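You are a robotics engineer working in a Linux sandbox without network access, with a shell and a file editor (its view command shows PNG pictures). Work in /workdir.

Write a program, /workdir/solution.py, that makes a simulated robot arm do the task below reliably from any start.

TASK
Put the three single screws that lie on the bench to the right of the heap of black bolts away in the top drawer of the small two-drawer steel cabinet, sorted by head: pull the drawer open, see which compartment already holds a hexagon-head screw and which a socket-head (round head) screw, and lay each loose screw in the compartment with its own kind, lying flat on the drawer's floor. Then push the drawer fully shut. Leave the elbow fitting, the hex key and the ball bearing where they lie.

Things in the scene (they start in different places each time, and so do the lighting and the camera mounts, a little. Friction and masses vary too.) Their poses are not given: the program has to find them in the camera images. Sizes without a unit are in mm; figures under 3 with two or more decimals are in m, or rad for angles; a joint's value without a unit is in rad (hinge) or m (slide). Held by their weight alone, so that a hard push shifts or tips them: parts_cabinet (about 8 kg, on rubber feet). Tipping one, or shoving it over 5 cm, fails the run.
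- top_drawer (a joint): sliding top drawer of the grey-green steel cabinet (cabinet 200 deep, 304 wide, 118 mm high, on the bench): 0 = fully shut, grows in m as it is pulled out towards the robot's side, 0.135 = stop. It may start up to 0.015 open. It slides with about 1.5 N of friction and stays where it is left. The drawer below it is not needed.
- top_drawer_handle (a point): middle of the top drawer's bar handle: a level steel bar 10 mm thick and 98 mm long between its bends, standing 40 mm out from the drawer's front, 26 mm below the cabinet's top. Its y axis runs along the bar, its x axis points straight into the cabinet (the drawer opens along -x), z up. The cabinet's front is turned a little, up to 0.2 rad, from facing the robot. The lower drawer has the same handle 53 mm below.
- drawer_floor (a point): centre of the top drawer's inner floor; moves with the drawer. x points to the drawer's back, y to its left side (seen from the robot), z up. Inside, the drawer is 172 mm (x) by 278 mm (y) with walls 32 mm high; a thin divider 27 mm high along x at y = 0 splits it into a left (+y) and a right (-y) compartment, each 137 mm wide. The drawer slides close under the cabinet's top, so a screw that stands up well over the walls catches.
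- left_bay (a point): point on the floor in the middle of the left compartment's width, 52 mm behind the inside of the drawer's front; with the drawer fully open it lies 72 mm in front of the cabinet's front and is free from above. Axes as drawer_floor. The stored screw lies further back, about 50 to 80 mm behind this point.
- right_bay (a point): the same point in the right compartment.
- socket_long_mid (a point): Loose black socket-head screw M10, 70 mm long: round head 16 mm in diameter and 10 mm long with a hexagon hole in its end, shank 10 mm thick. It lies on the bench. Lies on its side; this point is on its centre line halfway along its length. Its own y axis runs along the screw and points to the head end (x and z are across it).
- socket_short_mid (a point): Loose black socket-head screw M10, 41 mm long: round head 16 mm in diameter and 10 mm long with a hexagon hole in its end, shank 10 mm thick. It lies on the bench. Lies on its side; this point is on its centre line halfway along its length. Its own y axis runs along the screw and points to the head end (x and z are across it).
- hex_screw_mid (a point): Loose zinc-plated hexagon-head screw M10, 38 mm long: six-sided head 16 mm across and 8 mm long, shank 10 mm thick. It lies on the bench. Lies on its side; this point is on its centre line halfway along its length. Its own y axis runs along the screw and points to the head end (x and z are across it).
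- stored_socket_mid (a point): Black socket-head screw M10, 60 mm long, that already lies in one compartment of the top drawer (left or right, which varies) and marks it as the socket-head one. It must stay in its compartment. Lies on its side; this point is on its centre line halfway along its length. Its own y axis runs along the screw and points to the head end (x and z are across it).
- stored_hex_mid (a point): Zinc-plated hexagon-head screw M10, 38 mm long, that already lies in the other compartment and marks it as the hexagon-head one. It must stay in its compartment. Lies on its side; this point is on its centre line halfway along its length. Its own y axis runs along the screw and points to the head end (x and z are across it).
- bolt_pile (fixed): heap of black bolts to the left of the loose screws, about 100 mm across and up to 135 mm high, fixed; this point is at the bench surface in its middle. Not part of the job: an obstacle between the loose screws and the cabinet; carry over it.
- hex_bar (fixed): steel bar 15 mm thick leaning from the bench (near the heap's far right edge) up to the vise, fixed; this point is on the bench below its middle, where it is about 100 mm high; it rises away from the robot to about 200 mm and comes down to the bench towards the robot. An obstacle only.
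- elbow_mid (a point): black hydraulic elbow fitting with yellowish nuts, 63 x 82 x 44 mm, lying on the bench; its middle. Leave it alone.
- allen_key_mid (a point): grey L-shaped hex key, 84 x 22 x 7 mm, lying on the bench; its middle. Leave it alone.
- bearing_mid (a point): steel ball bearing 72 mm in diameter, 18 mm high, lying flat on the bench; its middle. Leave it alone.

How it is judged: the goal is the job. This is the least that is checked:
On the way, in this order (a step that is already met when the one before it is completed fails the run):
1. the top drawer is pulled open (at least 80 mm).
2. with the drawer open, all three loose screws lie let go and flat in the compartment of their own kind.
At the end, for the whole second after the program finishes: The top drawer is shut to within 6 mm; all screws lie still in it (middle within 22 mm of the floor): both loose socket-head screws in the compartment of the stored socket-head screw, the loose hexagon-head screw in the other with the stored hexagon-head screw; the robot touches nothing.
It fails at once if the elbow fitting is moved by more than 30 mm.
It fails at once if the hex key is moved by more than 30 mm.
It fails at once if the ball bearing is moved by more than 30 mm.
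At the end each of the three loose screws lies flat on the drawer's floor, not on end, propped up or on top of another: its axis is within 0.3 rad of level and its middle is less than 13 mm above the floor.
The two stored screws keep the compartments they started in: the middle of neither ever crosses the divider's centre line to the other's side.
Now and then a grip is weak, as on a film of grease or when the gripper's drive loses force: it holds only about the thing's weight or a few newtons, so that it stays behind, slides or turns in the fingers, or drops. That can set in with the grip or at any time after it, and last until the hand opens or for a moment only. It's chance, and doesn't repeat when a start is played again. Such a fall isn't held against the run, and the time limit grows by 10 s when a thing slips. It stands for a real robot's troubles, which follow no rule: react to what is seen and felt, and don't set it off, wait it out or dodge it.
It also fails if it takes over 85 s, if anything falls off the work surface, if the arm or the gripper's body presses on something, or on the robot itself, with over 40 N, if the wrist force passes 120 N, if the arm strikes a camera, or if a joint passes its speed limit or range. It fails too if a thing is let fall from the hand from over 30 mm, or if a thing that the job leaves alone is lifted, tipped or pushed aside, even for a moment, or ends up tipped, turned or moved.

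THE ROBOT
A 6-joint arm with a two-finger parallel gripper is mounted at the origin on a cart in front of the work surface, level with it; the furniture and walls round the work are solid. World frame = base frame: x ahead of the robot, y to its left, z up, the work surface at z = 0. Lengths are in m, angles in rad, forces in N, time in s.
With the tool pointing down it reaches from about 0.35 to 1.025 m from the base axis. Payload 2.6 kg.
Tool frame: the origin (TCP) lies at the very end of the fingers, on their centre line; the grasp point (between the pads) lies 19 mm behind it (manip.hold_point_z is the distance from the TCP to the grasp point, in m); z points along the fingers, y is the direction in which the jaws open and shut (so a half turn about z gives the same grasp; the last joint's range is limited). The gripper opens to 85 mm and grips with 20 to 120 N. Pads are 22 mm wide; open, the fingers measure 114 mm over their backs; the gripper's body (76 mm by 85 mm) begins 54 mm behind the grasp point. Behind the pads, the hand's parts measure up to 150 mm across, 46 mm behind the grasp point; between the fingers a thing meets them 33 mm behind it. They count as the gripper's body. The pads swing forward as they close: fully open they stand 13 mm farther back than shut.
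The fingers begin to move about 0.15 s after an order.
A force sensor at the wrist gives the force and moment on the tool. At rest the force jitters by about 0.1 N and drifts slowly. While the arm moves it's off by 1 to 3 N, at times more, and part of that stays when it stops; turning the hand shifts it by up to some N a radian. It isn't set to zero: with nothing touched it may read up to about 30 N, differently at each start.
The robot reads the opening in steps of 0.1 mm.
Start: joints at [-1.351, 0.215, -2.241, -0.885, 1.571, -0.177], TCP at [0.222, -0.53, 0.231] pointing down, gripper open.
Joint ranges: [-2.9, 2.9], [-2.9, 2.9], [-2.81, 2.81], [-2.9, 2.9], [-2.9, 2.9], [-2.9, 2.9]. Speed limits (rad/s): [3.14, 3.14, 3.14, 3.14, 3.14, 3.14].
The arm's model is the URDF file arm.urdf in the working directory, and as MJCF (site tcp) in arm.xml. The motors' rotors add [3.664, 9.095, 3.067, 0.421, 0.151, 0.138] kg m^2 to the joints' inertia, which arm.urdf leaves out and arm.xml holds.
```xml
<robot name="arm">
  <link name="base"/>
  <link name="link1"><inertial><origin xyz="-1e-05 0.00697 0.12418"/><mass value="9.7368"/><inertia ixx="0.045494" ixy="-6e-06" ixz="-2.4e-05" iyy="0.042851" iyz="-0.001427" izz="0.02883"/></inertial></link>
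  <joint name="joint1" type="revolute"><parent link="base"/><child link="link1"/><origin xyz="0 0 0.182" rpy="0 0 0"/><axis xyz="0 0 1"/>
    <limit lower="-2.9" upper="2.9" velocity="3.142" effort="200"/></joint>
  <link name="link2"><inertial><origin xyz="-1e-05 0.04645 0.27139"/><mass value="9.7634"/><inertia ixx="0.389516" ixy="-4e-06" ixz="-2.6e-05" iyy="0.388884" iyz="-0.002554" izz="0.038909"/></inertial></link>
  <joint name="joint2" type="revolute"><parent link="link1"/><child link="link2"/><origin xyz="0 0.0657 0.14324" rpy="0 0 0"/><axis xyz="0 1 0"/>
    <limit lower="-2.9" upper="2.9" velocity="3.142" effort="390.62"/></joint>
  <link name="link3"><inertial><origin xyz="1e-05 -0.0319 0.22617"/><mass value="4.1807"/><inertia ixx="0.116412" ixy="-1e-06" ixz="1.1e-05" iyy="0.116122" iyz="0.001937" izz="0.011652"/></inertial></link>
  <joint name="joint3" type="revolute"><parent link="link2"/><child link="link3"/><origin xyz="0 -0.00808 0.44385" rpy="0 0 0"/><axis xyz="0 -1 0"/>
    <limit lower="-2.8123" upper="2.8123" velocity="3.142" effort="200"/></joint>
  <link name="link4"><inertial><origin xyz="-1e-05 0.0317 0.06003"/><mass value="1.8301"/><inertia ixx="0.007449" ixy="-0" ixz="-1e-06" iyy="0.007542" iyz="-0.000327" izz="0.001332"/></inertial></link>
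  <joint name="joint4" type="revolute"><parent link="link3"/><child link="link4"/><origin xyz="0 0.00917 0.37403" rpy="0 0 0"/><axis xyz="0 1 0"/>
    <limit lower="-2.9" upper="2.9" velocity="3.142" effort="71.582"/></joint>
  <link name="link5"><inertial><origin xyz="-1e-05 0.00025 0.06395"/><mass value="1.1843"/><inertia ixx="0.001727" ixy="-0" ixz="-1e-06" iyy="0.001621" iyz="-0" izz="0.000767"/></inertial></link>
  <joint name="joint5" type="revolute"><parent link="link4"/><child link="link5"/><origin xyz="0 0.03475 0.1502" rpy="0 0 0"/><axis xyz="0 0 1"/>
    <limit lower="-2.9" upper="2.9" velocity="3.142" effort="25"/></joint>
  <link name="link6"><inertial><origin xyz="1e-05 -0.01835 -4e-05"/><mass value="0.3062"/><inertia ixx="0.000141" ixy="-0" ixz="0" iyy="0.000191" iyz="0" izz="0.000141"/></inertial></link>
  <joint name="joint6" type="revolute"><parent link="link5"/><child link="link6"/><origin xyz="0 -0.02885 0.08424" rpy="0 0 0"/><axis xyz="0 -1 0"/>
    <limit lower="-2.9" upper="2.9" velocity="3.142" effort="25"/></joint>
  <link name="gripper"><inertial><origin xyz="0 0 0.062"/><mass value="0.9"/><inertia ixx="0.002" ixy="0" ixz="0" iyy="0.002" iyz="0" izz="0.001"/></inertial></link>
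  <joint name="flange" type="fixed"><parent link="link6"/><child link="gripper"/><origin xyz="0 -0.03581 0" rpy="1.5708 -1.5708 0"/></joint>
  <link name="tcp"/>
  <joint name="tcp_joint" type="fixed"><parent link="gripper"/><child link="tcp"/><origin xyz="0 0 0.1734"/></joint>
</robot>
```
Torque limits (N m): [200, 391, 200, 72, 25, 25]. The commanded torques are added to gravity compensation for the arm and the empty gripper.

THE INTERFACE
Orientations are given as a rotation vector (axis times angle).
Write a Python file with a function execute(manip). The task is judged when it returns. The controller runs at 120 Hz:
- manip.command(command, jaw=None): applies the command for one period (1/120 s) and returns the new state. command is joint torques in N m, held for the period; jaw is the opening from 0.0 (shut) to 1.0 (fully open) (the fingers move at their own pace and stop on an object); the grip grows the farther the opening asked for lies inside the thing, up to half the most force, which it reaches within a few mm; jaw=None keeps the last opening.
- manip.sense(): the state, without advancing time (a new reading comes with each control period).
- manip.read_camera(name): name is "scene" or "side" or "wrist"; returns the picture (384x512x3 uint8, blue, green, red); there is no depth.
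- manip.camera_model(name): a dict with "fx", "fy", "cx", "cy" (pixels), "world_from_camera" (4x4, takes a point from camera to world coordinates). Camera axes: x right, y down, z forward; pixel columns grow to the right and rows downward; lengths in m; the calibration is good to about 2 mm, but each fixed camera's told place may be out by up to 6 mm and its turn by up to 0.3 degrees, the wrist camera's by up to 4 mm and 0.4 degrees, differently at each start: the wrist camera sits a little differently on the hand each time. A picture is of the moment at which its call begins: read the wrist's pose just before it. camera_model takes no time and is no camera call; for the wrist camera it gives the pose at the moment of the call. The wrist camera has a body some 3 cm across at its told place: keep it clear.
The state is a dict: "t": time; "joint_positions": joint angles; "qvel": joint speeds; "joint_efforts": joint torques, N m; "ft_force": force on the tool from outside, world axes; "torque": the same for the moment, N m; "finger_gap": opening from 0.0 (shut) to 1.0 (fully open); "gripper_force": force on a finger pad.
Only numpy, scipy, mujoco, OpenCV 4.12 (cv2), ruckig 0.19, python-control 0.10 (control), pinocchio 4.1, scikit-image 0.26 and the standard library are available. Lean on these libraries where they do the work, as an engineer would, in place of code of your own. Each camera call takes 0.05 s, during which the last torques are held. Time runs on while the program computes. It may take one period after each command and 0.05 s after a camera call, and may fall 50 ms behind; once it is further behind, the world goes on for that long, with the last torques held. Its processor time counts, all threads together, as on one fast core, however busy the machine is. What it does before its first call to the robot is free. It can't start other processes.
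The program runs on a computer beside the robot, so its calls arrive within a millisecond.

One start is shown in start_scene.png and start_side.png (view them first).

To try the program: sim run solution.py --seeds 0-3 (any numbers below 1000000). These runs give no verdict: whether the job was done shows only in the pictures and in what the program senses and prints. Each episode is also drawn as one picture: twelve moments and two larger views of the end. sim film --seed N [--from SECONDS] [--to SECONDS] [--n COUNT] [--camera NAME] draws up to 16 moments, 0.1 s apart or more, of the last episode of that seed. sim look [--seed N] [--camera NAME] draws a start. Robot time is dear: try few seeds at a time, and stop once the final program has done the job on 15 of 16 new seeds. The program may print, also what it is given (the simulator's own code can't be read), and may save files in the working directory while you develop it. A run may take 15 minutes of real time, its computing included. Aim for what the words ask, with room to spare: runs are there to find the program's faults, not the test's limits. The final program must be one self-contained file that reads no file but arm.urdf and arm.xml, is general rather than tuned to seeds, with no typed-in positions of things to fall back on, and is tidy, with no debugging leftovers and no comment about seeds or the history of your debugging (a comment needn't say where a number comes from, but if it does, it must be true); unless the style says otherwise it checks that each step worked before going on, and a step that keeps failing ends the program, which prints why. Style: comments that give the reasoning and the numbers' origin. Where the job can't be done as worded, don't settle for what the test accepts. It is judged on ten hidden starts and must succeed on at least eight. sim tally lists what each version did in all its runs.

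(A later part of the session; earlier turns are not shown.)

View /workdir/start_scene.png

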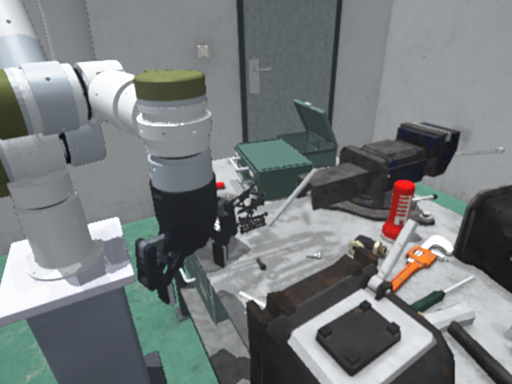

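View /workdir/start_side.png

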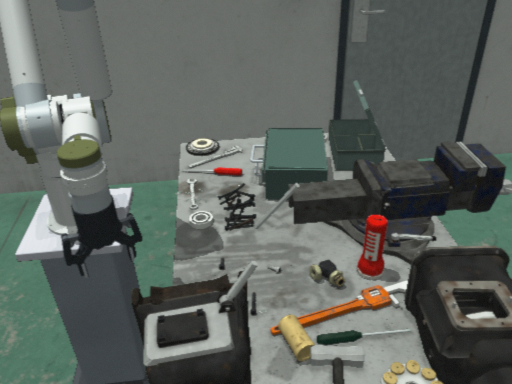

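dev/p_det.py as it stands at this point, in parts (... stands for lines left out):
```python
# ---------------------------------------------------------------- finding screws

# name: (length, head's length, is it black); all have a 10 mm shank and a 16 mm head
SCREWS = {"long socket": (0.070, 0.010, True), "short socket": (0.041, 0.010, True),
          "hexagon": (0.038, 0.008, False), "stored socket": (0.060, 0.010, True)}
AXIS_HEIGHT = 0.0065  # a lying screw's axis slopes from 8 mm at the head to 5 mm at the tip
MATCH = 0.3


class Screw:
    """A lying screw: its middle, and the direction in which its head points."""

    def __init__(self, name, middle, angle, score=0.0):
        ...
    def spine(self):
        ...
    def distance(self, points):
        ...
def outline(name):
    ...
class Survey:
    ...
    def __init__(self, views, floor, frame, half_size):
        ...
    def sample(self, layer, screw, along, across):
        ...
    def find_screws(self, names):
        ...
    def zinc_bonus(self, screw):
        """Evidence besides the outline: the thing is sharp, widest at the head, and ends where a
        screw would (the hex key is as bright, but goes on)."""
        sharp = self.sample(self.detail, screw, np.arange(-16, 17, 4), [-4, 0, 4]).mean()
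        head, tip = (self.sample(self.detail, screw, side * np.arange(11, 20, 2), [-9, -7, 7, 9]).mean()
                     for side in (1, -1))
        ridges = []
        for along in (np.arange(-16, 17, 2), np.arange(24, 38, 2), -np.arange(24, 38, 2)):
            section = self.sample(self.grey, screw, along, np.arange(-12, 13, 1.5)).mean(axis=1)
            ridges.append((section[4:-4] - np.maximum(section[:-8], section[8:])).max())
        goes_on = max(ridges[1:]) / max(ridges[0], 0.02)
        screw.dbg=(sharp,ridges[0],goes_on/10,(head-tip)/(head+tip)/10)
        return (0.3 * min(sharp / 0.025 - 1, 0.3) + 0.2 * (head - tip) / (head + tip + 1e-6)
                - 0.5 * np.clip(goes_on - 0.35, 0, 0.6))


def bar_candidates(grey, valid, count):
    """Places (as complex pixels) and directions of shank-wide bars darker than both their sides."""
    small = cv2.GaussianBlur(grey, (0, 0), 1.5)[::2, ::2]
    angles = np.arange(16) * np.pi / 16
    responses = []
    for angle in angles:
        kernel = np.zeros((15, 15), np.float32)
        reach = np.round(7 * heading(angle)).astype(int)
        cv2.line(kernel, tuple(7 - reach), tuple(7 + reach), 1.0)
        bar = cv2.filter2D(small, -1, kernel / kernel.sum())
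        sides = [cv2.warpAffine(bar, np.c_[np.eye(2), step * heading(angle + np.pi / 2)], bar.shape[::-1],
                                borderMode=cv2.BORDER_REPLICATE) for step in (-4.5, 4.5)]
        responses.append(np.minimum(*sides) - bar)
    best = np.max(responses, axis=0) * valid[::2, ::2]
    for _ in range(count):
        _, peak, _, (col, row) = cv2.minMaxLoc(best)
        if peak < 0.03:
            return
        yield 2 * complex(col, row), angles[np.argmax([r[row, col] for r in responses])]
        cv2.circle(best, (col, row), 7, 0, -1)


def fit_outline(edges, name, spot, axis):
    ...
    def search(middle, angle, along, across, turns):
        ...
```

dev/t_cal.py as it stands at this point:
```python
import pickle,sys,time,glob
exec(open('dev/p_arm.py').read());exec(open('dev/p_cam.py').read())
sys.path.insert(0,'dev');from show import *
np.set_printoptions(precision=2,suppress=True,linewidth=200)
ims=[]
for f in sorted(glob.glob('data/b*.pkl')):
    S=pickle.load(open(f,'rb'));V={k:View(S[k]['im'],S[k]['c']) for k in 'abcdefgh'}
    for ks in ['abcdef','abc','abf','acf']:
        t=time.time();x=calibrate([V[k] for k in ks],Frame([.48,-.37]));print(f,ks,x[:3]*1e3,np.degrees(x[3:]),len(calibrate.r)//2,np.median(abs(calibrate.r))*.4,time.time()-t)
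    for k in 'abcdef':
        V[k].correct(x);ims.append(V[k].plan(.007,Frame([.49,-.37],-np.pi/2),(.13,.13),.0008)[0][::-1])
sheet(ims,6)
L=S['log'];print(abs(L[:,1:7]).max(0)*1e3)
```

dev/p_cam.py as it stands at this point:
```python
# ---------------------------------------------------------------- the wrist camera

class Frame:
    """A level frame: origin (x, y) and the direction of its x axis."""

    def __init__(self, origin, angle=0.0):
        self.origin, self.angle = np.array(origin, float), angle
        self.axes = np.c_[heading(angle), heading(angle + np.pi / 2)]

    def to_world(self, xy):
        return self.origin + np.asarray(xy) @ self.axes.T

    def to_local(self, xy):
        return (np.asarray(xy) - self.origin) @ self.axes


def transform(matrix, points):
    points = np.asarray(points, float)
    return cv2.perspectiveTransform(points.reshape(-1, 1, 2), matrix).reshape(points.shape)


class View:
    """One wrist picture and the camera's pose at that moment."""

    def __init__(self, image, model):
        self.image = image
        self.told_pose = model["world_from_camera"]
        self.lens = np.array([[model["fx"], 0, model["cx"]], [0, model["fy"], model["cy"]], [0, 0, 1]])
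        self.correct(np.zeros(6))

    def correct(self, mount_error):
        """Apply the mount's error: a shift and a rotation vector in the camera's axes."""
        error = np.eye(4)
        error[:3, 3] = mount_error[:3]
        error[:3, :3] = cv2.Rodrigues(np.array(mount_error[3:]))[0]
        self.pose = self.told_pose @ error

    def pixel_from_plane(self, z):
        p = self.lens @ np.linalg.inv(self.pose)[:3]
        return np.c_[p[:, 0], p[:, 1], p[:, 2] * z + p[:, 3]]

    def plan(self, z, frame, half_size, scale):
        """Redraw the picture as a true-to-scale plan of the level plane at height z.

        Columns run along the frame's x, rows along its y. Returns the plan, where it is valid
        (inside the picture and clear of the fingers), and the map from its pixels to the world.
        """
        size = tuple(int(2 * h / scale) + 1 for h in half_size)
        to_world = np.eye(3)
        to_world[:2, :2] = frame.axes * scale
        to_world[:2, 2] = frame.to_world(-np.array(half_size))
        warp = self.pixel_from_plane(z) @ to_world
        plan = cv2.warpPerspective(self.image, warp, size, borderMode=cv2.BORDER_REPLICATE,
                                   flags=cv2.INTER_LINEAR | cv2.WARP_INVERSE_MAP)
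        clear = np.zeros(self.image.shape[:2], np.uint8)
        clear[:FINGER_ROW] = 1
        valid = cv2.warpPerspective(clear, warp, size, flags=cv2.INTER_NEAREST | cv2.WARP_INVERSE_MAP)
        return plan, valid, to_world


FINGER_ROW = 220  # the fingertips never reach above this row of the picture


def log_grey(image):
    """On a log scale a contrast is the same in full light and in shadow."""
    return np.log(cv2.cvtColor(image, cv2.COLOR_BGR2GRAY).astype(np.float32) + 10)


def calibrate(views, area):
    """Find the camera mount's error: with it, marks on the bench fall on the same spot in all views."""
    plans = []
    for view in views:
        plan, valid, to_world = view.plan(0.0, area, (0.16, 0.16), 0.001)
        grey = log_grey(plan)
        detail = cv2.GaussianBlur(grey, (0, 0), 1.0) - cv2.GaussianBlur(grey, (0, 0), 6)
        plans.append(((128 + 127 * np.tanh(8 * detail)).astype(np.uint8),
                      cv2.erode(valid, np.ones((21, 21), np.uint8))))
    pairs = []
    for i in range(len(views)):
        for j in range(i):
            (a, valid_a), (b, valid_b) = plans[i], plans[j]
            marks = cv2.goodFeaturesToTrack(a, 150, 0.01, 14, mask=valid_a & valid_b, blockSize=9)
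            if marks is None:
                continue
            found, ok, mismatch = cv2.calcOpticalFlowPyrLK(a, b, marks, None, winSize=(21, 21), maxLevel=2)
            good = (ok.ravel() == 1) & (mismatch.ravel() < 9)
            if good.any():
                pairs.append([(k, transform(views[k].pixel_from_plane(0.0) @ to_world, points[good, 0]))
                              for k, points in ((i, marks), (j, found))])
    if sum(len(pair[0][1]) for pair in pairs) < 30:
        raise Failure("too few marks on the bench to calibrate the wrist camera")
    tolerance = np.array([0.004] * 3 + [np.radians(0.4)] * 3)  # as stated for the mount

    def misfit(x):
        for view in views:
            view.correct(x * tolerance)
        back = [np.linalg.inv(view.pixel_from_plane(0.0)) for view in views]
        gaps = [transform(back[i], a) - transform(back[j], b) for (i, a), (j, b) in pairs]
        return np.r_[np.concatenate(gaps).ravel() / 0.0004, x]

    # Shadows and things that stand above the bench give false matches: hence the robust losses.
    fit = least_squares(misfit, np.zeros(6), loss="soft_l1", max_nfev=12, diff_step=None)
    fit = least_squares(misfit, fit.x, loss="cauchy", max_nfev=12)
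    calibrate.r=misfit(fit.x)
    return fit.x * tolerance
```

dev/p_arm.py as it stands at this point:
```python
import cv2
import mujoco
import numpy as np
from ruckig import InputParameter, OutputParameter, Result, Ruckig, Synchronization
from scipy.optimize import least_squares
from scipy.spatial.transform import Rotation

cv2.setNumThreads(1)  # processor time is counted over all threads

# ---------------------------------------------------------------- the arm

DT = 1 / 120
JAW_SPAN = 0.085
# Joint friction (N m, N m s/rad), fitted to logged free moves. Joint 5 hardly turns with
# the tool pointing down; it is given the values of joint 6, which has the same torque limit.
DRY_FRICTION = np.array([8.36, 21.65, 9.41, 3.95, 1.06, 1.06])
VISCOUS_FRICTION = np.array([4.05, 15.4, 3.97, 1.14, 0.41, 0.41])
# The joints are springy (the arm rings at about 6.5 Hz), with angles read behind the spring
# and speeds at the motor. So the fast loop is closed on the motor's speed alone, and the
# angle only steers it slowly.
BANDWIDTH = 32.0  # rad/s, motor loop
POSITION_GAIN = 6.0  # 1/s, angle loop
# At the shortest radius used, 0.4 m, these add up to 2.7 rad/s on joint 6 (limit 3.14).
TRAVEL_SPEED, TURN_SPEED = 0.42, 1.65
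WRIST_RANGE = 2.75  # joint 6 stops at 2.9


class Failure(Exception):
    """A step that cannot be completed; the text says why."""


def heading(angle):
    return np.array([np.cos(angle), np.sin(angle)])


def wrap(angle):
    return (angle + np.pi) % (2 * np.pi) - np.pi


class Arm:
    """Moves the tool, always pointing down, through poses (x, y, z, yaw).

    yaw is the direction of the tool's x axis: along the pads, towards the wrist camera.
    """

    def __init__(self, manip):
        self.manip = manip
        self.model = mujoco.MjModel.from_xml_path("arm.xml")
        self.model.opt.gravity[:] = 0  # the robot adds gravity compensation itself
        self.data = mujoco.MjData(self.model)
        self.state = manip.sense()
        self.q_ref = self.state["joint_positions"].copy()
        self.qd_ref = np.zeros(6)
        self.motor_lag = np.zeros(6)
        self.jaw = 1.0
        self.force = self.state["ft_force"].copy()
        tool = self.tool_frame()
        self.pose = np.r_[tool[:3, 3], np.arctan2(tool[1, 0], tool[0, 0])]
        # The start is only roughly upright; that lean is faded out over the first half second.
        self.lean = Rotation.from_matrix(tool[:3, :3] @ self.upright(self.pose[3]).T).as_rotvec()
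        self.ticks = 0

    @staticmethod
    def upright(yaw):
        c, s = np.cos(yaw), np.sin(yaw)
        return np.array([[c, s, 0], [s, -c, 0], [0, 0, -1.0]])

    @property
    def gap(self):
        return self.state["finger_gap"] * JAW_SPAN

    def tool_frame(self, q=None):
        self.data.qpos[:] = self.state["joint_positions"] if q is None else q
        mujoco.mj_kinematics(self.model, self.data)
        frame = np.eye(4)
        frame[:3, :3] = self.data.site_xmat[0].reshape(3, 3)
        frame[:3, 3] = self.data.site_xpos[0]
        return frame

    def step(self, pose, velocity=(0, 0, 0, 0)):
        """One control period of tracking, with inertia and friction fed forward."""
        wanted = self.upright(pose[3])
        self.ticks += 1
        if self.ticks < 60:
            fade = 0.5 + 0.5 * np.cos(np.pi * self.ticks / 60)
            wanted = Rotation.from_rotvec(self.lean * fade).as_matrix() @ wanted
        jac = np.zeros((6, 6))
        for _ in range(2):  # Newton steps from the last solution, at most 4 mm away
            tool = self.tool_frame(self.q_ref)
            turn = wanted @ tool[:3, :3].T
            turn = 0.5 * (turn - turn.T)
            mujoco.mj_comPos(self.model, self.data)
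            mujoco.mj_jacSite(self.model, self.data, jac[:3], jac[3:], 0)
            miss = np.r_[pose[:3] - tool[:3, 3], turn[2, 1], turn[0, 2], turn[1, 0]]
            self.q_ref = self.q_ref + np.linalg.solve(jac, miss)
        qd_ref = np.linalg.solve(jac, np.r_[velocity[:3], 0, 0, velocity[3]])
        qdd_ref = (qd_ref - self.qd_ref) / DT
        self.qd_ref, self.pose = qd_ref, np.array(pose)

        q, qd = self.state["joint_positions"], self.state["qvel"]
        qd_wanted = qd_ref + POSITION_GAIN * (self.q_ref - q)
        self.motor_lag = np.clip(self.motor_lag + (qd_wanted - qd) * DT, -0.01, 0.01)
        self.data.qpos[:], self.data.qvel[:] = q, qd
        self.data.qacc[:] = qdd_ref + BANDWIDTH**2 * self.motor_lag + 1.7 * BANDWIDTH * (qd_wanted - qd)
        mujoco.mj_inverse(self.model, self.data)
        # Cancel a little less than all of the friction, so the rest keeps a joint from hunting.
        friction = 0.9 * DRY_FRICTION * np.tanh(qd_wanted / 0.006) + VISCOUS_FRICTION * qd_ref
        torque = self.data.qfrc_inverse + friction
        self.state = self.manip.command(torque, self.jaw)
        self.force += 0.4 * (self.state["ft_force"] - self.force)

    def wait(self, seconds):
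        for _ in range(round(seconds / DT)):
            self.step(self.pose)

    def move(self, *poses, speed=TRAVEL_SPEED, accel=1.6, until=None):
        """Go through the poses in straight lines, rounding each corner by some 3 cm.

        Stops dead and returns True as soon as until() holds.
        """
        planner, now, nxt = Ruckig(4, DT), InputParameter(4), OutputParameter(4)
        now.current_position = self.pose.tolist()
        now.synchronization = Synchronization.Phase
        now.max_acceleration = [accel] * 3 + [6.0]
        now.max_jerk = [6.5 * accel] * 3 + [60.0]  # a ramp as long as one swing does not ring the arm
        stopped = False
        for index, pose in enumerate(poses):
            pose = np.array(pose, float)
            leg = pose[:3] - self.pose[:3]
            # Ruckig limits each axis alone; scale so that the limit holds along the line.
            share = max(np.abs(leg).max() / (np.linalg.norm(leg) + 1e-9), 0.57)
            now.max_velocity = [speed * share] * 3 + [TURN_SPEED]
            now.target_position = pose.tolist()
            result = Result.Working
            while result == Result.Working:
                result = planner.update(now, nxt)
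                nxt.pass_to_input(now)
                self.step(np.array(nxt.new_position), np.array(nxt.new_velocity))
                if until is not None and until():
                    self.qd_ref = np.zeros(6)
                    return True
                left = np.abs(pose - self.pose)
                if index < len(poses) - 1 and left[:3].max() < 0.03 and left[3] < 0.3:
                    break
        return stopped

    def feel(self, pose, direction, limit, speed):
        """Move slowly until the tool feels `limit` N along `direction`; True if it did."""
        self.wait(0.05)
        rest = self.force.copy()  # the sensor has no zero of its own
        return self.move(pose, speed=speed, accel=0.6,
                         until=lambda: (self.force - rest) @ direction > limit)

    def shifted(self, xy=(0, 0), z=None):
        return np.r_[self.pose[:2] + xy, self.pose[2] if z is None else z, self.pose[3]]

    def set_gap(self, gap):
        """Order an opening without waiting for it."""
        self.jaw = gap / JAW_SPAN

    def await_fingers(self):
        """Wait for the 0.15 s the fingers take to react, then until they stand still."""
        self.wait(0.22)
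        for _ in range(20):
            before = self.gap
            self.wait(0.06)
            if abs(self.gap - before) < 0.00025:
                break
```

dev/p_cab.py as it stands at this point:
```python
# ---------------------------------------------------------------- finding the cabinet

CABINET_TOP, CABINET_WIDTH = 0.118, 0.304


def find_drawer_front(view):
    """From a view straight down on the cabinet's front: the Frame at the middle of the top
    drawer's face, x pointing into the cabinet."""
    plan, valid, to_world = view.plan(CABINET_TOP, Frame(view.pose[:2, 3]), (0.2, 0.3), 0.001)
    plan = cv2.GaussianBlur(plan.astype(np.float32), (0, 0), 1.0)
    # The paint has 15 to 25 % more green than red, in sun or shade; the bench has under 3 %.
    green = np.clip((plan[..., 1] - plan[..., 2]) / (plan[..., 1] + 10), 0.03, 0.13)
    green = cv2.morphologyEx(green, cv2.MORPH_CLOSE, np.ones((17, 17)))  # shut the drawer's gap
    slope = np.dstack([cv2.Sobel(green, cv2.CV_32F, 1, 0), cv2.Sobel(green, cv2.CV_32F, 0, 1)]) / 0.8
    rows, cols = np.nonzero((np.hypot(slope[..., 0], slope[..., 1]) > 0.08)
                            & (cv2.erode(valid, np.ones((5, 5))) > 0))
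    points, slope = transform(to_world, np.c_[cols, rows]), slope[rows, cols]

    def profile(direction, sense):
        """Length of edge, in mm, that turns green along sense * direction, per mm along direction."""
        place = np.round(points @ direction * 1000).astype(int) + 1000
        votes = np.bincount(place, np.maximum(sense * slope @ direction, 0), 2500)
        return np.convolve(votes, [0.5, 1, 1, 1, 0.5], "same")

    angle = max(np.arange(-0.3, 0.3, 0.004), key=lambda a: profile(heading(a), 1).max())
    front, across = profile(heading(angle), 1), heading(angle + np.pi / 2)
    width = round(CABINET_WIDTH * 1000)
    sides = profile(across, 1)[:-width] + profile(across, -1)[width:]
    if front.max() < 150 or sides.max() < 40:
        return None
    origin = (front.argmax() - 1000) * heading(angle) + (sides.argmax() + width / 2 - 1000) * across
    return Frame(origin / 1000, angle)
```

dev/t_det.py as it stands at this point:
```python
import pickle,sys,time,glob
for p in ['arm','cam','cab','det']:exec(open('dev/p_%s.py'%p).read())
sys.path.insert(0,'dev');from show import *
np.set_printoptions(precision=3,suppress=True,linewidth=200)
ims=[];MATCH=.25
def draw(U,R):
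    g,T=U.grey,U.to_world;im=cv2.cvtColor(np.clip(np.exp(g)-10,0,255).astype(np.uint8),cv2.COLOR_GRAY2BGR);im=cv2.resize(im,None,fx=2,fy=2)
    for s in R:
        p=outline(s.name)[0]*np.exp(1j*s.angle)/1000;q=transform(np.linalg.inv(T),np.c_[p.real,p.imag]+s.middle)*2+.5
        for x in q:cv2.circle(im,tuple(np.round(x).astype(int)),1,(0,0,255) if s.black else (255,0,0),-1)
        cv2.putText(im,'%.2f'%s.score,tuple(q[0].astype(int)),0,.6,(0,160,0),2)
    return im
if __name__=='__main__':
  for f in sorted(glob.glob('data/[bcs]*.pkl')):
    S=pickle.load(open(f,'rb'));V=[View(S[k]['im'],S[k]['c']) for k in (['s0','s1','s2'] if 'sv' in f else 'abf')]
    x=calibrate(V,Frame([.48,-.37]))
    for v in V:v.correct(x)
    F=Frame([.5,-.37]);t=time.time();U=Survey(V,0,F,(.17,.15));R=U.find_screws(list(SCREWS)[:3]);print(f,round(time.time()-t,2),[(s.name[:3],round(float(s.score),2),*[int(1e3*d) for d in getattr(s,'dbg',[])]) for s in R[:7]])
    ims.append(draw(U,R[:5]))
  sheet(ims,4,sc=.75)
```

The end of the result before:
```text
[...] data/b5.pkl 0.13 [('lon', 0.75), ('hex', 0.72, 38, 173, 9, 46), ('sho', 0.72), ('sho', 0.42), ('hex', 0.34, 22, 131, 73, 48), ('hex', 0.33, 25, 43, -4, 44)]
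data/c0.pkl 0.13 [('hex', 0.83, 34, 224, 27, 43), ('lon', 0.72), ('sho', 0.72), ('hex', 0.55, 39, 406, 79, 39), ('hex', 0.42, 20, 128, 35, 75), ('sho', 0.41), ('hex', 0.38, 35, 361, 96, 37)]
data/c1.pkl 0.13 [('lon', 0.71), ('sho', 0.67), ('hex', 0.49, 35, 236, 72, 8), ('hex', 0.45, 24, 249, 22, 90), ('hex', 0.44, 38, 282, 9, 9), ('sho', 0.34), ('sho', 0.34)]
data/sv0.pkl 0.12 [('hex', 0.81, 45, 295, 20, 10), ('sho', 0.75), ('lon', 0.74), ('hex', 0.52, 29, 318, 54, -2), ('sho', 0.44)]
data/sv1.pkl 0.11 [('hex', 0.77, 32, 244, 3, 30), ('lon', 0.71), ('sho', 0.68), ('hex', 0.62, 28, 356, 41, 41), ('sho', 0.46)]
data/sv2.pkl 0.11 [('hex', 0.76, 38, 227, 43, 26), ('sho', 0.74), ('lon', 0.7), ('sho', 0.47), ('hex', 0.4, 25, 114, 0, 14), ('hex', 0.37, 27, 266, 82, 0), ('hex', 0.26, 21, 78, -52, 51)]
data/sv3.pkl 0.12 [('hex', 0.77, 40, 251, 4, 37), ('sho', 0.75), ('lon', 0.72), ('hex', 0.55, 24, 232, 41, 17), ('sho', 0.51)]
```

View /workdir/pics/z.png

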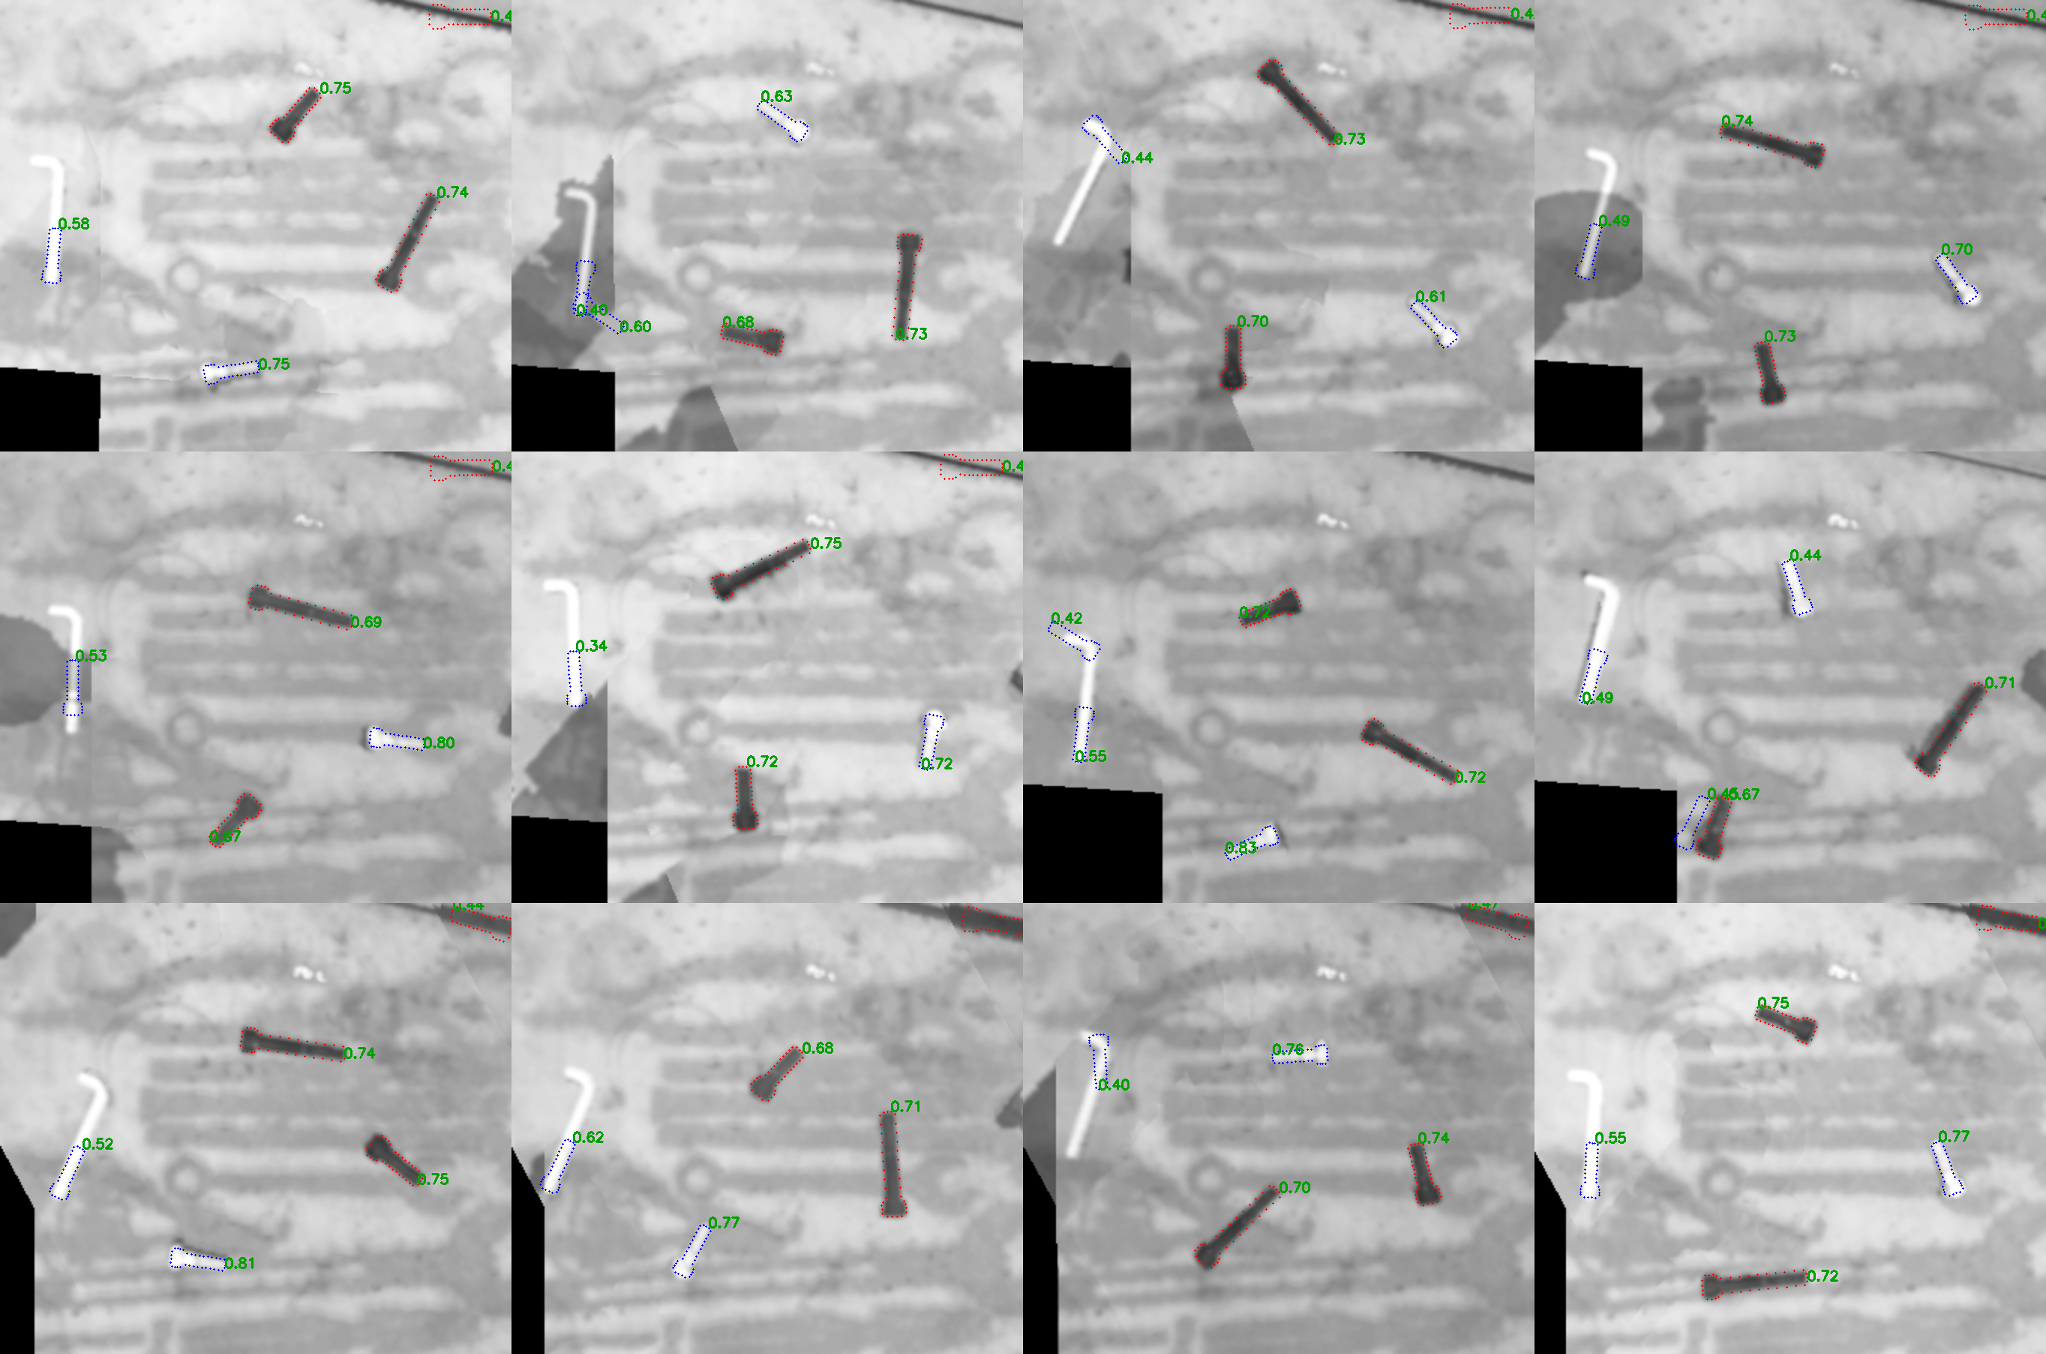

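```bash
cd /workdir; python - <<'E'
s=open('dev/p_det.py').read()
a=s.index('        ridges = []');b=s.index('def bar_candidates')
s=s[:a]+'''        ridges, peaks = [], []
        for along in (np.arange(-16, 17, 2), np.arange(24, 38, 2), -np.arange(24, 38, 2)):
            section = self.sample(self.grey, screw, along, np.arange(-12, 13, 1.5)).mean(axis=1)
            ridges.append((section[4:-4] - np.maximum(section[:-8], section[8:])).max())
            peaks.append(section[4:-4].max())
        goes_on = any(ridge > 0.6 * ridges[0] or (ridge > 0.2 * ridges[0] and peak > peaks[0] - 0.02)
                      for ridge, peak in zip(ridges[1:], peaks[1:]))
        return 0.3 * min(sharp / 0.025 - 1, 0.3) + 0.2 * (head - tip) / (head + tip + 1e-6) - 0.35 * goes_on


'''+s[b:]
s=s.replace("MATCH = 0.3","MATCH = 0.52  # of the outline score; screws reach 0.6 to 0.85, other things up to about 0.5")
open('dev/p_det.py','w').write(s)

s=open('dev/p_cam.py').read()
s=s.replace("    calibrate.r=misfit(fit.x)\n","").replace(", diff_step=None","")
s=s.replace("    return fit.x * tolerance","    misfit(fit.x)  # leaves the views corrected\n    return fit.x * tolerance")
open('dev/p_cam.py','w').write(s)

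s=open('dev/p_arm.py').read()
a=s.index('        Stops dead and');b=s.index('    def feel')
s=s[:a]+'''        As soon as until() holds the tool stops, and True is returned.
        """
        planner, now, nxt = Ruckig(4, DT), InputParameter(4), OutputParameter(4)
        now.current_position = self.pose.tolist()
        now.synchronization = Synchronization.Phase
        now.max_acceleration = [accel] * 3 + [6.0]
        now.max_jerk = [6.5 * accel] * 3 + [60.0]  # a ramp as long as one swing does not ring the arm

        def advance():
            result = planner.update(now, nxt)
            nxt.pass_to_input(now)
            self.step(np.array(nxt.new_position), np.array(nxt.new_velocity))
            return result == Result.Working

        for index, pose in enumerate(poses):
            pose = np.array(pose, float)
            leg = pose[:3] - self.pose[:3]
            # Ruckig limits each axis alone; scale so that the limit holds along the line.
            share = max(np.abs(leg).max() / (np.linalg.norm(leg) + 1e-9), 0.57)
            now.max_velocity = [speed * share] * 3 + [TURN_SPEED]
            now.target_position = pose.tolist()
            while advance():
                if until is not None and until():
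                    if speed > 0.1:  # too fast to stop dead
                        now.control_interface = ControlInterface.Velocity
                        while advance():
                            pass
                    self.qd_ref = np.zeros(6)
                    return True
                left = np.abs(pose - self.pose)
                if index < len(poses) - 1 and left[:3].max() < 0.03 and left[3] < 0.3:
                    break
        return False

'''+s[b:]
s=s.replace("from ruckig import InputParameter","from ruckig import ControlInterface, InputParameter")
s=s.replace('''    def shifted(self''','''    @staticmethod
    def reachable_yaw(xy, yaw):
        """The turn of `yaw` that joint 6 can give at xy, or None. The wrist sits 101.5 mm to the
        side of the arm's plane, and joint 6 stands at joint 1 less the yaw."""
        shoulder = np.arctan2(xy[1], xy[0]) - np.arcsin(0.1015 / np.hypot(*xy))
        turn = wrap(yaw - shoulder)
        return shoulder + turn if abs(turn) < WRIST_RANGE else None

    def shifted(self''')
open('dev/p_arm.py','w').write(s)

s=open('dev/p_cab.py').read()
s=s.replace("view.plan(CABINET_TOP,","view.plan(CABINET_TOP - 0.003,")
s=s.replace('''    origin = (front.argmax() - 1000) *''','''    # A drawer that stands out makes an edge of its own ahead of the cabinet's; take the first.
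    first = np.argmax(front > 150)
    origin = (first + front[first:first + 5].argmax() - 1000) *''').replace("* heading(angle) + (sides.argmax() + width / 2 - 1000) * across","* heading(angle)\n    origin += (sides.argmax() + width / 2 - 1000) * across")
open('dev/p_cab.py','w').write(s)
E
sed -i 's/MATCH=.25/MATCH=.4/' dev/t_det.py; python dev/t_det.py
cat > dev/p_job.py <<'E'
# ---------------------------------------------------------------- the job

UP = np.array([0, 0, 1.0])
LOOSE = ("long socket", "short socket", "hexagon")
# Where the camera is aimed first: the bench to the right of the heap, and the cabinet's side of it.
SCREW_AREA, SCREW_AREA_SIZE = Frame((0.52, -0.37)), (0.14, 0.15)
SCREW_LOOKOUTS = ((0.49, -0.42, 0.27, -1.4), (0.46, -0.42, 0.24, -0.15), (0.45, -0.22, 0.26, 0.0))
CABINET_LOOKOUT = (0.61, 0.19, 0.32, 0.0)
CARRY_HEIGHT = 0.22  # above the heap (135 mm) and the leaning bar (200 mm)

# The drawer, in the Frame at the middle of its face.
STROKE = 0.135
HANDLE_X = -0.0405  # 40 mm out; erring outwards, closing fingers draw the drawer, not shove the cabinet
HANDLE_Z = CABINET_TOP - 0.026 - 0.011  # fingertips 11 mm below the bar's middle
FLOOR_Z = 0.0665  # measured by touching the floor
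INSIDE_FRONT, INSIDE_SIDE = 0.011, 0.139  # the bays lie 52 mm behind the one, 72 mm before the cabinet

TIP_CLEARANCE = 0.002  # fingertips above the surface on which a screw lies
APPROACH_GAP, RELEASE_GAP = 0.026, 0.019
GRIP_GAP = 0.001  # ordered well inside the shank, so the fingers close in when it is gone
# The pads give: on a 10 mm bar the opening reads 7.5 mm, so on a 16 mm head about 13.5.
EMPTY_GAP, HEAD_GAP = 0.004, 0.0115


class Job:
    def __init__(self, manip):
        self.manip, self.arm = manip, Arm(manip)
        self.mount_error = np.zeros(6)
        self.first_views = []  # the bench before anything was touched
        self.face = None  # Frame of the drawer's face, where it is now
        self.side = {}  # is the screw black -> +1 for the left compartment, -1 for the right
        self.on_bench = {}  # name -> Screw
        self.in_drawer = []

    def run(self):
        self.survey_bench()
        self.open_drawer()
        self.read_compartments()
        for _ in range(2):  # a screw can be upset by a later one, so the lot is checked at the end
            for name in LOOSE:
                self.put_away(name)
            if all(self.is_put_away(name) for name in LOOSE):
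                self.shut_drawer()
                return
        raise Failure("the screws do not stay in their places in the drawer")

    # ---- looking

    def look(self, *poses):
        """Go to the last of the poses and take a picture from there."""
        self.arm.move(*poses)
        self.arm.wait(0.08)
        model = self.manip.camera_model("wrist")
        view = View(self.manip.read_camera("wrist"), model)
        view.correct(self.mount_error)
        return view

    def by_air(self, pose):
        """Poses that lead to `pose` at a height that clears everything on the bench."""
        poses = [pose] if pose[2] >= CARRY_HEIGHT else [(*pose[:2], CARRY_HEIGHT, pose[3]), pose]
        if self.arm.pose[2] < CARRY_HEIGHT - 0.03:
            poses.insert(0, self.arm.shifted(z=CARRY_HEIGHT))
        return poses

    def survey_bench(self):
        # Rise first: a tall casting stands between the start and the screws.
        views = [self.look(self.arm.shifted((0.04, 0.07), z=0.31), SCREW_LOOKOUTS[0])]
        views += [self.look(pose) for pose in SCREW_LOOKOUTS[1:]]
        self.mount_error = calibrate(views, SCREW_AREA)
        for extra in ((0.45, -0.33, 0.2, 0.0), (0.52, -0.33, 0.24, 1.2), None):
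            for screw in Survey(views, 0.0, SCREW_AREA, SCREW_AREA_SIZE).find_screws(LOOSE):
                self.on_bench.setdefault(screw.name, screw)
            if len(self.on_bench) == len(LOOSE):
                break
            if extra is None:
                raise Failure(f"of the loose screws only {list(self.on_bench)} can be seen")
            views.append(self.look(extra))
        self.first_views += views

    def locate_face(self, pose):
        """Find the drawer's face. The camera has to be above or behind it, so look again if need be."""
        for _ in range(3):
            view = self.look(*self.by_air(pose))
            self.first_views += [view] * (self.face is None)
            face = find_drawer_front(view)
            if face is None:
                pose = (*pose[:2], pose[2] + 0.05, pose[3])
                continue
            camera = face.to_local(view.pose[:2, 3])
            if camera[0] > 0.0 and abs(camera[1]) < 0.12:
                self.face = face
                return
            pose = (*face.to_world((-0.02, 0)), pose[2], face.angle)
        raise Failure("the cabinet's top drawer cannot be seen")

    def survey_drawer(self, views):
        """List the screws that lie in the drawer."""
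        middle = Frame(self.face.to_world((0.09, 0)), self.face.angle)
        self.in_drawer = Survey(views, FLOOR_Z, middle, (0.095, 0.15)).find_screws(SCREWS)

    def drawer_lookout(self, y, x=0.0, z=0.19):
        return (*self.face.to_world((x, y)), z, self.face.angle)

    def side_of(self, screw):
        return np.sign(self.face.to_local(screw.middle)[1])

    def read_compartments(self):
        """Tell the compartments by the stored screws: the socket-head one is black, the other zinc."""
        views = []
        # From farther out and higher the camera sees farther under the cabinet's top.
        for pose in (self.drawer_lookout(0, -0.015, 0.22), self.drawer_lookout(0, -0.05, 0.31)):
            views.append(self.look(self.arm.shifted(z=max(self.arm.pose[2], 0.17)), pose))
            self.survey_drawer(views)
            best = {screw.black: self.side_of(screw) for screw in reversed(self.in_drawer)}
            if len(best) == 2 and best[True] != best[False]:
                break
        if not best:
            raise Failure("neither stored screw can be seen in the drawer")
        socket_side = best[True] if True in best else -best[False]
        self.side = {True: socket_side, False: -socket_side}
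        self.stored = [s for s in self.in_drawer if self.side_of(s) == self.side[s.black]]

    # ---- the drawer

    def slide_drawer(self, free_travel, limit):
        """Take the handle and move it along the drawer's x: briskly for `free_travel`, then
        feeling for the end stop as far as `limit`. True if the stop was met with the bar in hand."""
        arm, face = self.arm, self.face
        yaw, way = face.angle + np.pi / 2, np.sign(limit) * np.r_[heading(face.angle), 0]

        def handle(travel, z=HANDLE_Z):
            return (*face.to_world((HANDLE_X + travel, 0)), z, yaw)

        arm.set_gap(0.028)  # the rear finger, 14.5 mm thick, then clears the face by 11 mm
        arm.move(*self.by_air(handle(0, CABINET_TOP + 0.012)))
        stopped = False
        if not arm.feel(handle(0), UP, 8, 0.08):
            arm.set_gap(0.005)
            arm.await_fingers()
            if 0.006 < arm.gap < 0.012:
                # Gently, so the screws inside stay put. Friction is 1.5 N; 20 N is a jam.
                jammed = arm.feel(handle(free_travel), -way, 20, 0.09, accel=0.2)
                stopped = not jammed and arm.feel(handle(limit), -way, 6, 0.018) and 0.006 < arm.gap < 0.012
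                travel = face.to_local(arm.tool_frame()[:2, 3])[0] - HANDLE_X
                self.face = Frame(face.to_world((travel, 0)), face.angle)
                arm.move(arm.shifted(-0.0005 * way[:2]))
        arm.set_gap(0.028)
        arm.await_fingers()
        return stopped

    def open_drawer(self):
        self.locate_face(CABINET_LOOKOUT)
        start = self.face
        for _ in range(3):
            out = -start.to_local(self.face.origin)[0]
            # The drawer may have started up to 15 mm open, so the stop can come that much early.
            if self.slide_drawer(min(out - STROKE + 0.020, 0), out - STROKE - 0.008):
                return
            self.locate_face((*start.to_world((-0.055, 0)), 0.4, start.angle))
        raise Failure("the drawer does not come out to its stop")

    def shut_drawer(self):
        shut = Frame(self.face.to_world((STROKE, 0)), self.face.angle)
        for _ in range(3):
            out = -shut.to_local(self.face.origin)[0]
            stopped = self.slide_drawer(max(out - 0.008, 0), out + 0.006)
            if stopped and shut.to_local(self.face.origin)[0] > -0.003:
                self.arm.move(self.arm.shifted(z=CARRY_HEIGHT))
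                return
            self.locate_face((*shut.to_world((-0.055, 0)), 0.4, shut.angle))
        raise Failure("the drawer does not shut")

    # ---- the screws

    def is_put_away(self, name):
        black = SCREWS[name][2]
        mine = [s for s in self.in_drawer if s.name == name and self.side_of(s) == self.side[black]]
        return any(self.is_loose(s) for s in mine)

    def is_loose(self, screw):
        return all(other.distance(screw.middle) > 0.012 for other in self.stored if other.name == screw.name)

    def put_away(self, name):
        for _ in range(4):
            if self.is_put_away(name):
                return
            screw, floor = self.on_bench.pop(name, None), 0.0
            if screw is None:
                raise Failure('lost')
            held = self.pick(screw, floor)
            if held is not None:
                self.place(screw, held)
        raise Failure(f"the {name} screw could not be put away in four tries")

    def pick(self, screw, floor):
        """Grip the shank. Returns how far the screw's middle lies along the tool's x and which
        way its head points (+1 along the tool's x), or None if it is not in the hand."""
        arm = self.arm
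        # The pads (22 mm) stay 5 mm clear of the head, and as near the centre of mass as that allows.
        offset = min(screw.length / 2 - screw.head - 0.016, 0.004)
        xy = screw.middle + offset * heading(screw.angle)
        # Of the two equal grips take the one that keeps the camera over the clear part of the bench.
        yaws = [arm.reachable_yaw(xy, screw.angle + turn) for turn in (0, np.pi)]
        yaw = max((yaw for yaw in yaws if yaw is not None),
                  key=lambda yaw: heading(yaw) @ (SCREW_AREA.origin - xy) - 0.02 * abs(yaw))
        arm.set_gap(APPROACH_GAP)
        arm.move(*self.by_air((*xy, floor + 0.028, yaw)))
        if arm.feel((*xy, floor + TIP_CLEARANCE, yaw), UP, 6, 0.06):
            return None
        arm.set_gap(GRIP_GAP)
        arm.await_fingers()
        if arm.gap < EMPTY_GAP:
            return None
        head_way = np.sign(np.cos(screw.angle - yaw))
        return -offset * head_way, head_way

    def free_spot(self, screw, middle_offset):
        """Where in its compartment to lay a screw, along the drawer's x so that it will not roll
        as the drawer moves: the place with the most room for the screw and the opening fingers."""
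        def room(x, y):
            body = np.c_[x + np.linspace(-0.5, 0.5, 9) * screw.length, np.full(9, y)]
            pads = np.array([(x - middle_offset + dx, y + dy) for dx in (-0.007, 0.007) for dy in (-0.019, 0.019)])
            points = np.r_[body, pads]
            walls = min(points[:, 0].min() - INSIDE_FRONT, STROKE - 0.01 - points[:, 0].max(),
                        np.abs(points[:, 1]).min() - 0.005, INSIDE_SIDE - 0.005 - np.abs(points[:, 1]).max())
            return min([walls + 0.004] + [s.distance(self.face.to_world(points)) - 0.013 for s in self.in_drawer])

        side = self.side[screw.black]
        # The long screw keeps to the outer half, leaving the other to the short one.
        lane = {"long socket": 0.096, "short socket": 0.044, "hexagon": 0.07}[screw.name]
        spots = [(x, side * y) for x in np.arange(0.040, 0.085, 0.004) for y in np.arange(0.032, 0.11, 0.004)]
        return max(spots, key=lambda p: min(room(*p), 0.012) - 0.05 * np.hypot(p[0] - 0.055, abs(p[1]) - lane))

    def place(self, screw, held):
        arm = self.arm
        middle_offset, head_way = held
        x, y = self.free_spot(screw, middle_offset)
        above = (*self.face.to_world((x - middle_offset, y)), FLOOR_Z + 0.05, self.face.angle)
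        if arm.move(*self.by_air(above), until=lambda: arm.gap < EMPTY_GAP):
            return
        arm.feel(arm.shifted(z=FLOOR_Z + TIP_CLEARANCE + 0.0005), UP, 4, 0.06)
        arm.set_gap(RELEASE_GAP)
        arm.await_fingers()
        views = [self.look(arm.shifted(z=0.15), self.drawer_lookout(y / 2))]
        self.survey_drawer(views)
        if not self.is_put_away(screw.name):
            views.append(self.look(self.drawer_lookout(-y, z=0.24)))
            self.survey_drawer(views)


def execute(manip):
    job = Job(manip)
    try:
        job.run()
    except Failure as failure:
        print(f"Stopped: {failure}.")
    else:
        print("Done: the three screws are put away and the drawer is shut.")
E
sed -i 's/def feel(self, pose, direction, limit, speed):/def feel(self, pose, direction, limit, speed, accel=0.6):/; s/speed=speed, accel=0.6,/speed=speed, accel=accel,/' dev/p_arm.py
cat > dev/p_head.py <<'E'
"""Sort three loose screws into the cabinet's top drawer and shut it.

All measuring is done with the wrist camera. Its mount is first calibrated on the marks of the
bench; pictures are then redrawn as plans of a known height, in which sizes are true.
Touch confirms what was seen: the opening tells what is between the fingers, and the wrist
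force finds the drawer's end stops and anything in the way.
"""
E
cat > dev/wrap.py <<'E'

import pickle as _pk, os as _os, time as _tm
_execute=execute
def execute(manip):
    D=dict(log=[],ims=[],sv=[]);np.set_printoptions(precision=4,suppress=True,linewidth=200);J={}
    def wrapm(cls,name,after):
        f=getattr(cls,name)
        def g(self,*a,**k):
            r=f(self,*a,**k);after(self,r,*a);return r
        setattr(cls,name,g)
    T=lambda:'%.1f'%J['j'].arm.state['t']
    wrapm(Job,'__init__',lambda s,r,*a:J.update(j=s))
    wrapm(Arm,'step',lambda s,r,*a:D['log'].append(np.r_[s.state['t'],s.pose,s.state['ft_force'],s.gap,s.state['gripper_force'],s.state['joint_positions']]))
    wrapm(Job,'look',lambda s,r,*a:D['ims'].append((T(),r.image,r.pose,r.lens)))
    def sv(s,r,*a):
        D['sv'].append((T(),np.clip(np.exp(s.grey)-10,0,255).astype(np.uint8),s.to_world,[(x.name,x.middle,x.angle,x.score) for x in r]))
        print(T(),'see',' | '.join('%s %.2f'%(x.name,x.score) for x in r))
    wrapm(Survey,'find_screws',sv)
    def feel(s,r,p,d,l,*a):
        if r and d[2]:print(T(),'CONTACT',s.pose,'target z %.4f'%p[2])
    wrapm(Arm,'feel',feel)
    wrapm(Job,'slide_drawer',lambda s,r,*a:print(T(),'slide',r,s.face.origin,'travel %.4f'%np.linalg.norm(s.face.origin-J['f']),J.update(f=s.face.origin) or ''))
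    wrapm(Job,'locate_face',lambda s,r,*a:(J.update(f=s.face.origin),print(T(),'face',s.face.origin,'%.3f'%s.face.angle)))
    wrapm(Job,'pick',lambda s,r,sc,*a:print(T(),'pick',sc.name,sc.middle,'yaw %.2f'%s.arm.pose[3],'gap %.4f'%s.arm.gap,'F %.0f'%s.arm.state['gripper_force'],r is not None))
    #HOOKS
    try:_execute(manip)
    finally:
        D['log']=L=np.array(D['log']);n=len(_os.listdir('runs'));print('file',n,'maxq6 %.2f'%abs(L[:,-1]).max())
        _pk.dump(D,open('runs/%d.pkl'%n,'wb'))
E
cat > dev/build.sh <<'E'
cd /workdir; cat dev/p_head.py dev/p_arm.py dev/p_cam.py dev/p_cab.py dev/p_det.py dev/p_job.py > solution.py; cat solution.py dev/wrap.py > probe.py
E
mkdir -p runs; sh dev/build.sh; sim run probe.py --seeds 12-13
```

```text
data/b0.pkl 0.12 [('hex', 0.75), ('sho', 0.75), ('lon', 0.74), ('sho', 0.43)]
data/b1.pkl 0.11 [('lon', 0.73), ('sho', 0.68), ('hex', 0.63), ('hex', 0.6)]
data/b2.pkl 0.1 [('lon', 0.73), ('sho', 0.7), ('hex', 0.61), ('hex', 0.44), ('sho', 0.42)]
data/b3.pkl 0.11 [('lon', 0.74), ('sho', 0.73), ('hex', 0.7), ('sho', 0.42)]
data/b4.pkl 0.11 [('hex', 0.8), ('lon', 0.69), ('sho', 0.67), ('sho', 0.41)]
data/b5.pkl 0.12 [('lon', 0.75), ('hex', 0.72), ('sho', 0.72), ('sho', 0.42)]
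data/c0.pkl 0.11 [('hex', 0.83), ('lon', 0.72), ('sho', 0.72), ('hex', 0.42), ('hex', 0.42), ('sho', 0.41)]
data/c1.pkl 0.11 [('hex', 0.74), ('lon', 0.71), ('sho', 0.67)]
data/sv0.pkl 0.11 [('hex', 0.81), ('sho', 0.75), ('lon', 0.74), ('sho', 0.44)]
data/sv1.pkl 0.11 [('hex', 0.77), ('lon', 0.71), ('sho', 0.68), ('sho', 0.46)]
data/sv2.pkl 0.1 [('hex', 0.8), ('sho', 0.74), ('lon', 0.7), ('sho', 0.47)]
data/sv3.pkl 0.1 [('hex', 0.77), ('sho', 0.75), ('lon', 0.72), ('sho', 0.51)]
seed 12: ran (44.03 s, 0.56 s of it while the program computed)
  peaks (forces smoothed over 0.04 s; joint_speed as a share of its limit): {'wrist_N': 10.11, 'joint_speed': 0.64}
  printed:
    3.7 see hexagon 0.84 | short socket 0.74 | long socket 0.71
    5.4 face [0.6163 0.2373] -0.128
    11.8 slide True [0.4867 0.2539] travel 0.1307 
    13.6 see stored socket 0.76 | hexagon 0.52
    14.4 see stored socket 0.76
    18.3 pick long socket [ 0.5312 -0.4143] yaw 1.67 gap 0.0063 F 59 True
    23.6 see long socket 0.83 | stored socket 0.66 | long socket 0.63 | hexagon 0.60 | hexagon 0.59
    27.1 pick short socket [ 0.4619 -0.2914] yaw 0.25 gap 0.0070 F 59 True
    32.2 see long socket 0.83 | short socket 0.82 | stored socket 0.78 | hexagon 0.56
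    36.1 pick hexagon [ 0.5933 -0.3554] yaw -2.86 gap 0.0070 F 59 True
    41.7 see short socket 0.82 | long socket 0.82 | hexagon 0.57
    42.6 see long socket 0.81
    Stopped: lost.
    file 0 maxq6 2.48
seed 13: ran (45.33 s, 0.63 s of it while the program computed)
  peaks (forces smoothed over 0.04 s; joint_speed as a share of its limit): {'wrist_N': 11.07, 'joint_speed': 0.54}
  printed:
    3.7 see hexagon 0.82 | short socket 0.68 | long socket 0.68
    5.4 face [0.6365 0.225 ] -0.096
    11.9 slide True [0.5043 0.2378] travel 0.1328 
    13.7 see stored socket 0.80
    14.6 see stored socket 0.79
    18.4 pick long socket [ 0.5302 -0.4234] yaw -0.30 gap 0.0063 F 59 True
    24.2 see stored socket 0.81 | long socket 0.77 | hexagon 0.61
    27.9 pick short socket [ 0.4774 -0.2924] yaw -0.82 gap 0.0070 F 59 True
    33.2 see stored socket 0.80 | long socket 0.79
    34.0 see stored socket 0.79 | long socket 0.78 | short socket 0.75
    37.7 pick hexagon [ 0.6167 -0.338 ] yaw -2.51 gap 0.0068 F 59 True
    43.0 see short socket 0.79 | stored socket 0.77 | long socket 0.77
    43.9 see stored socket 0.78 | short socket 0.76 | long socket 0.75
    Stopped: lost.
    file 1 maxq6 1.87
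seed 12 drawn, picture: /workdir/pics/film_15_12.png
seed 13 drawn, picture: /workdir/pics/film_15_13.png
2 run
```

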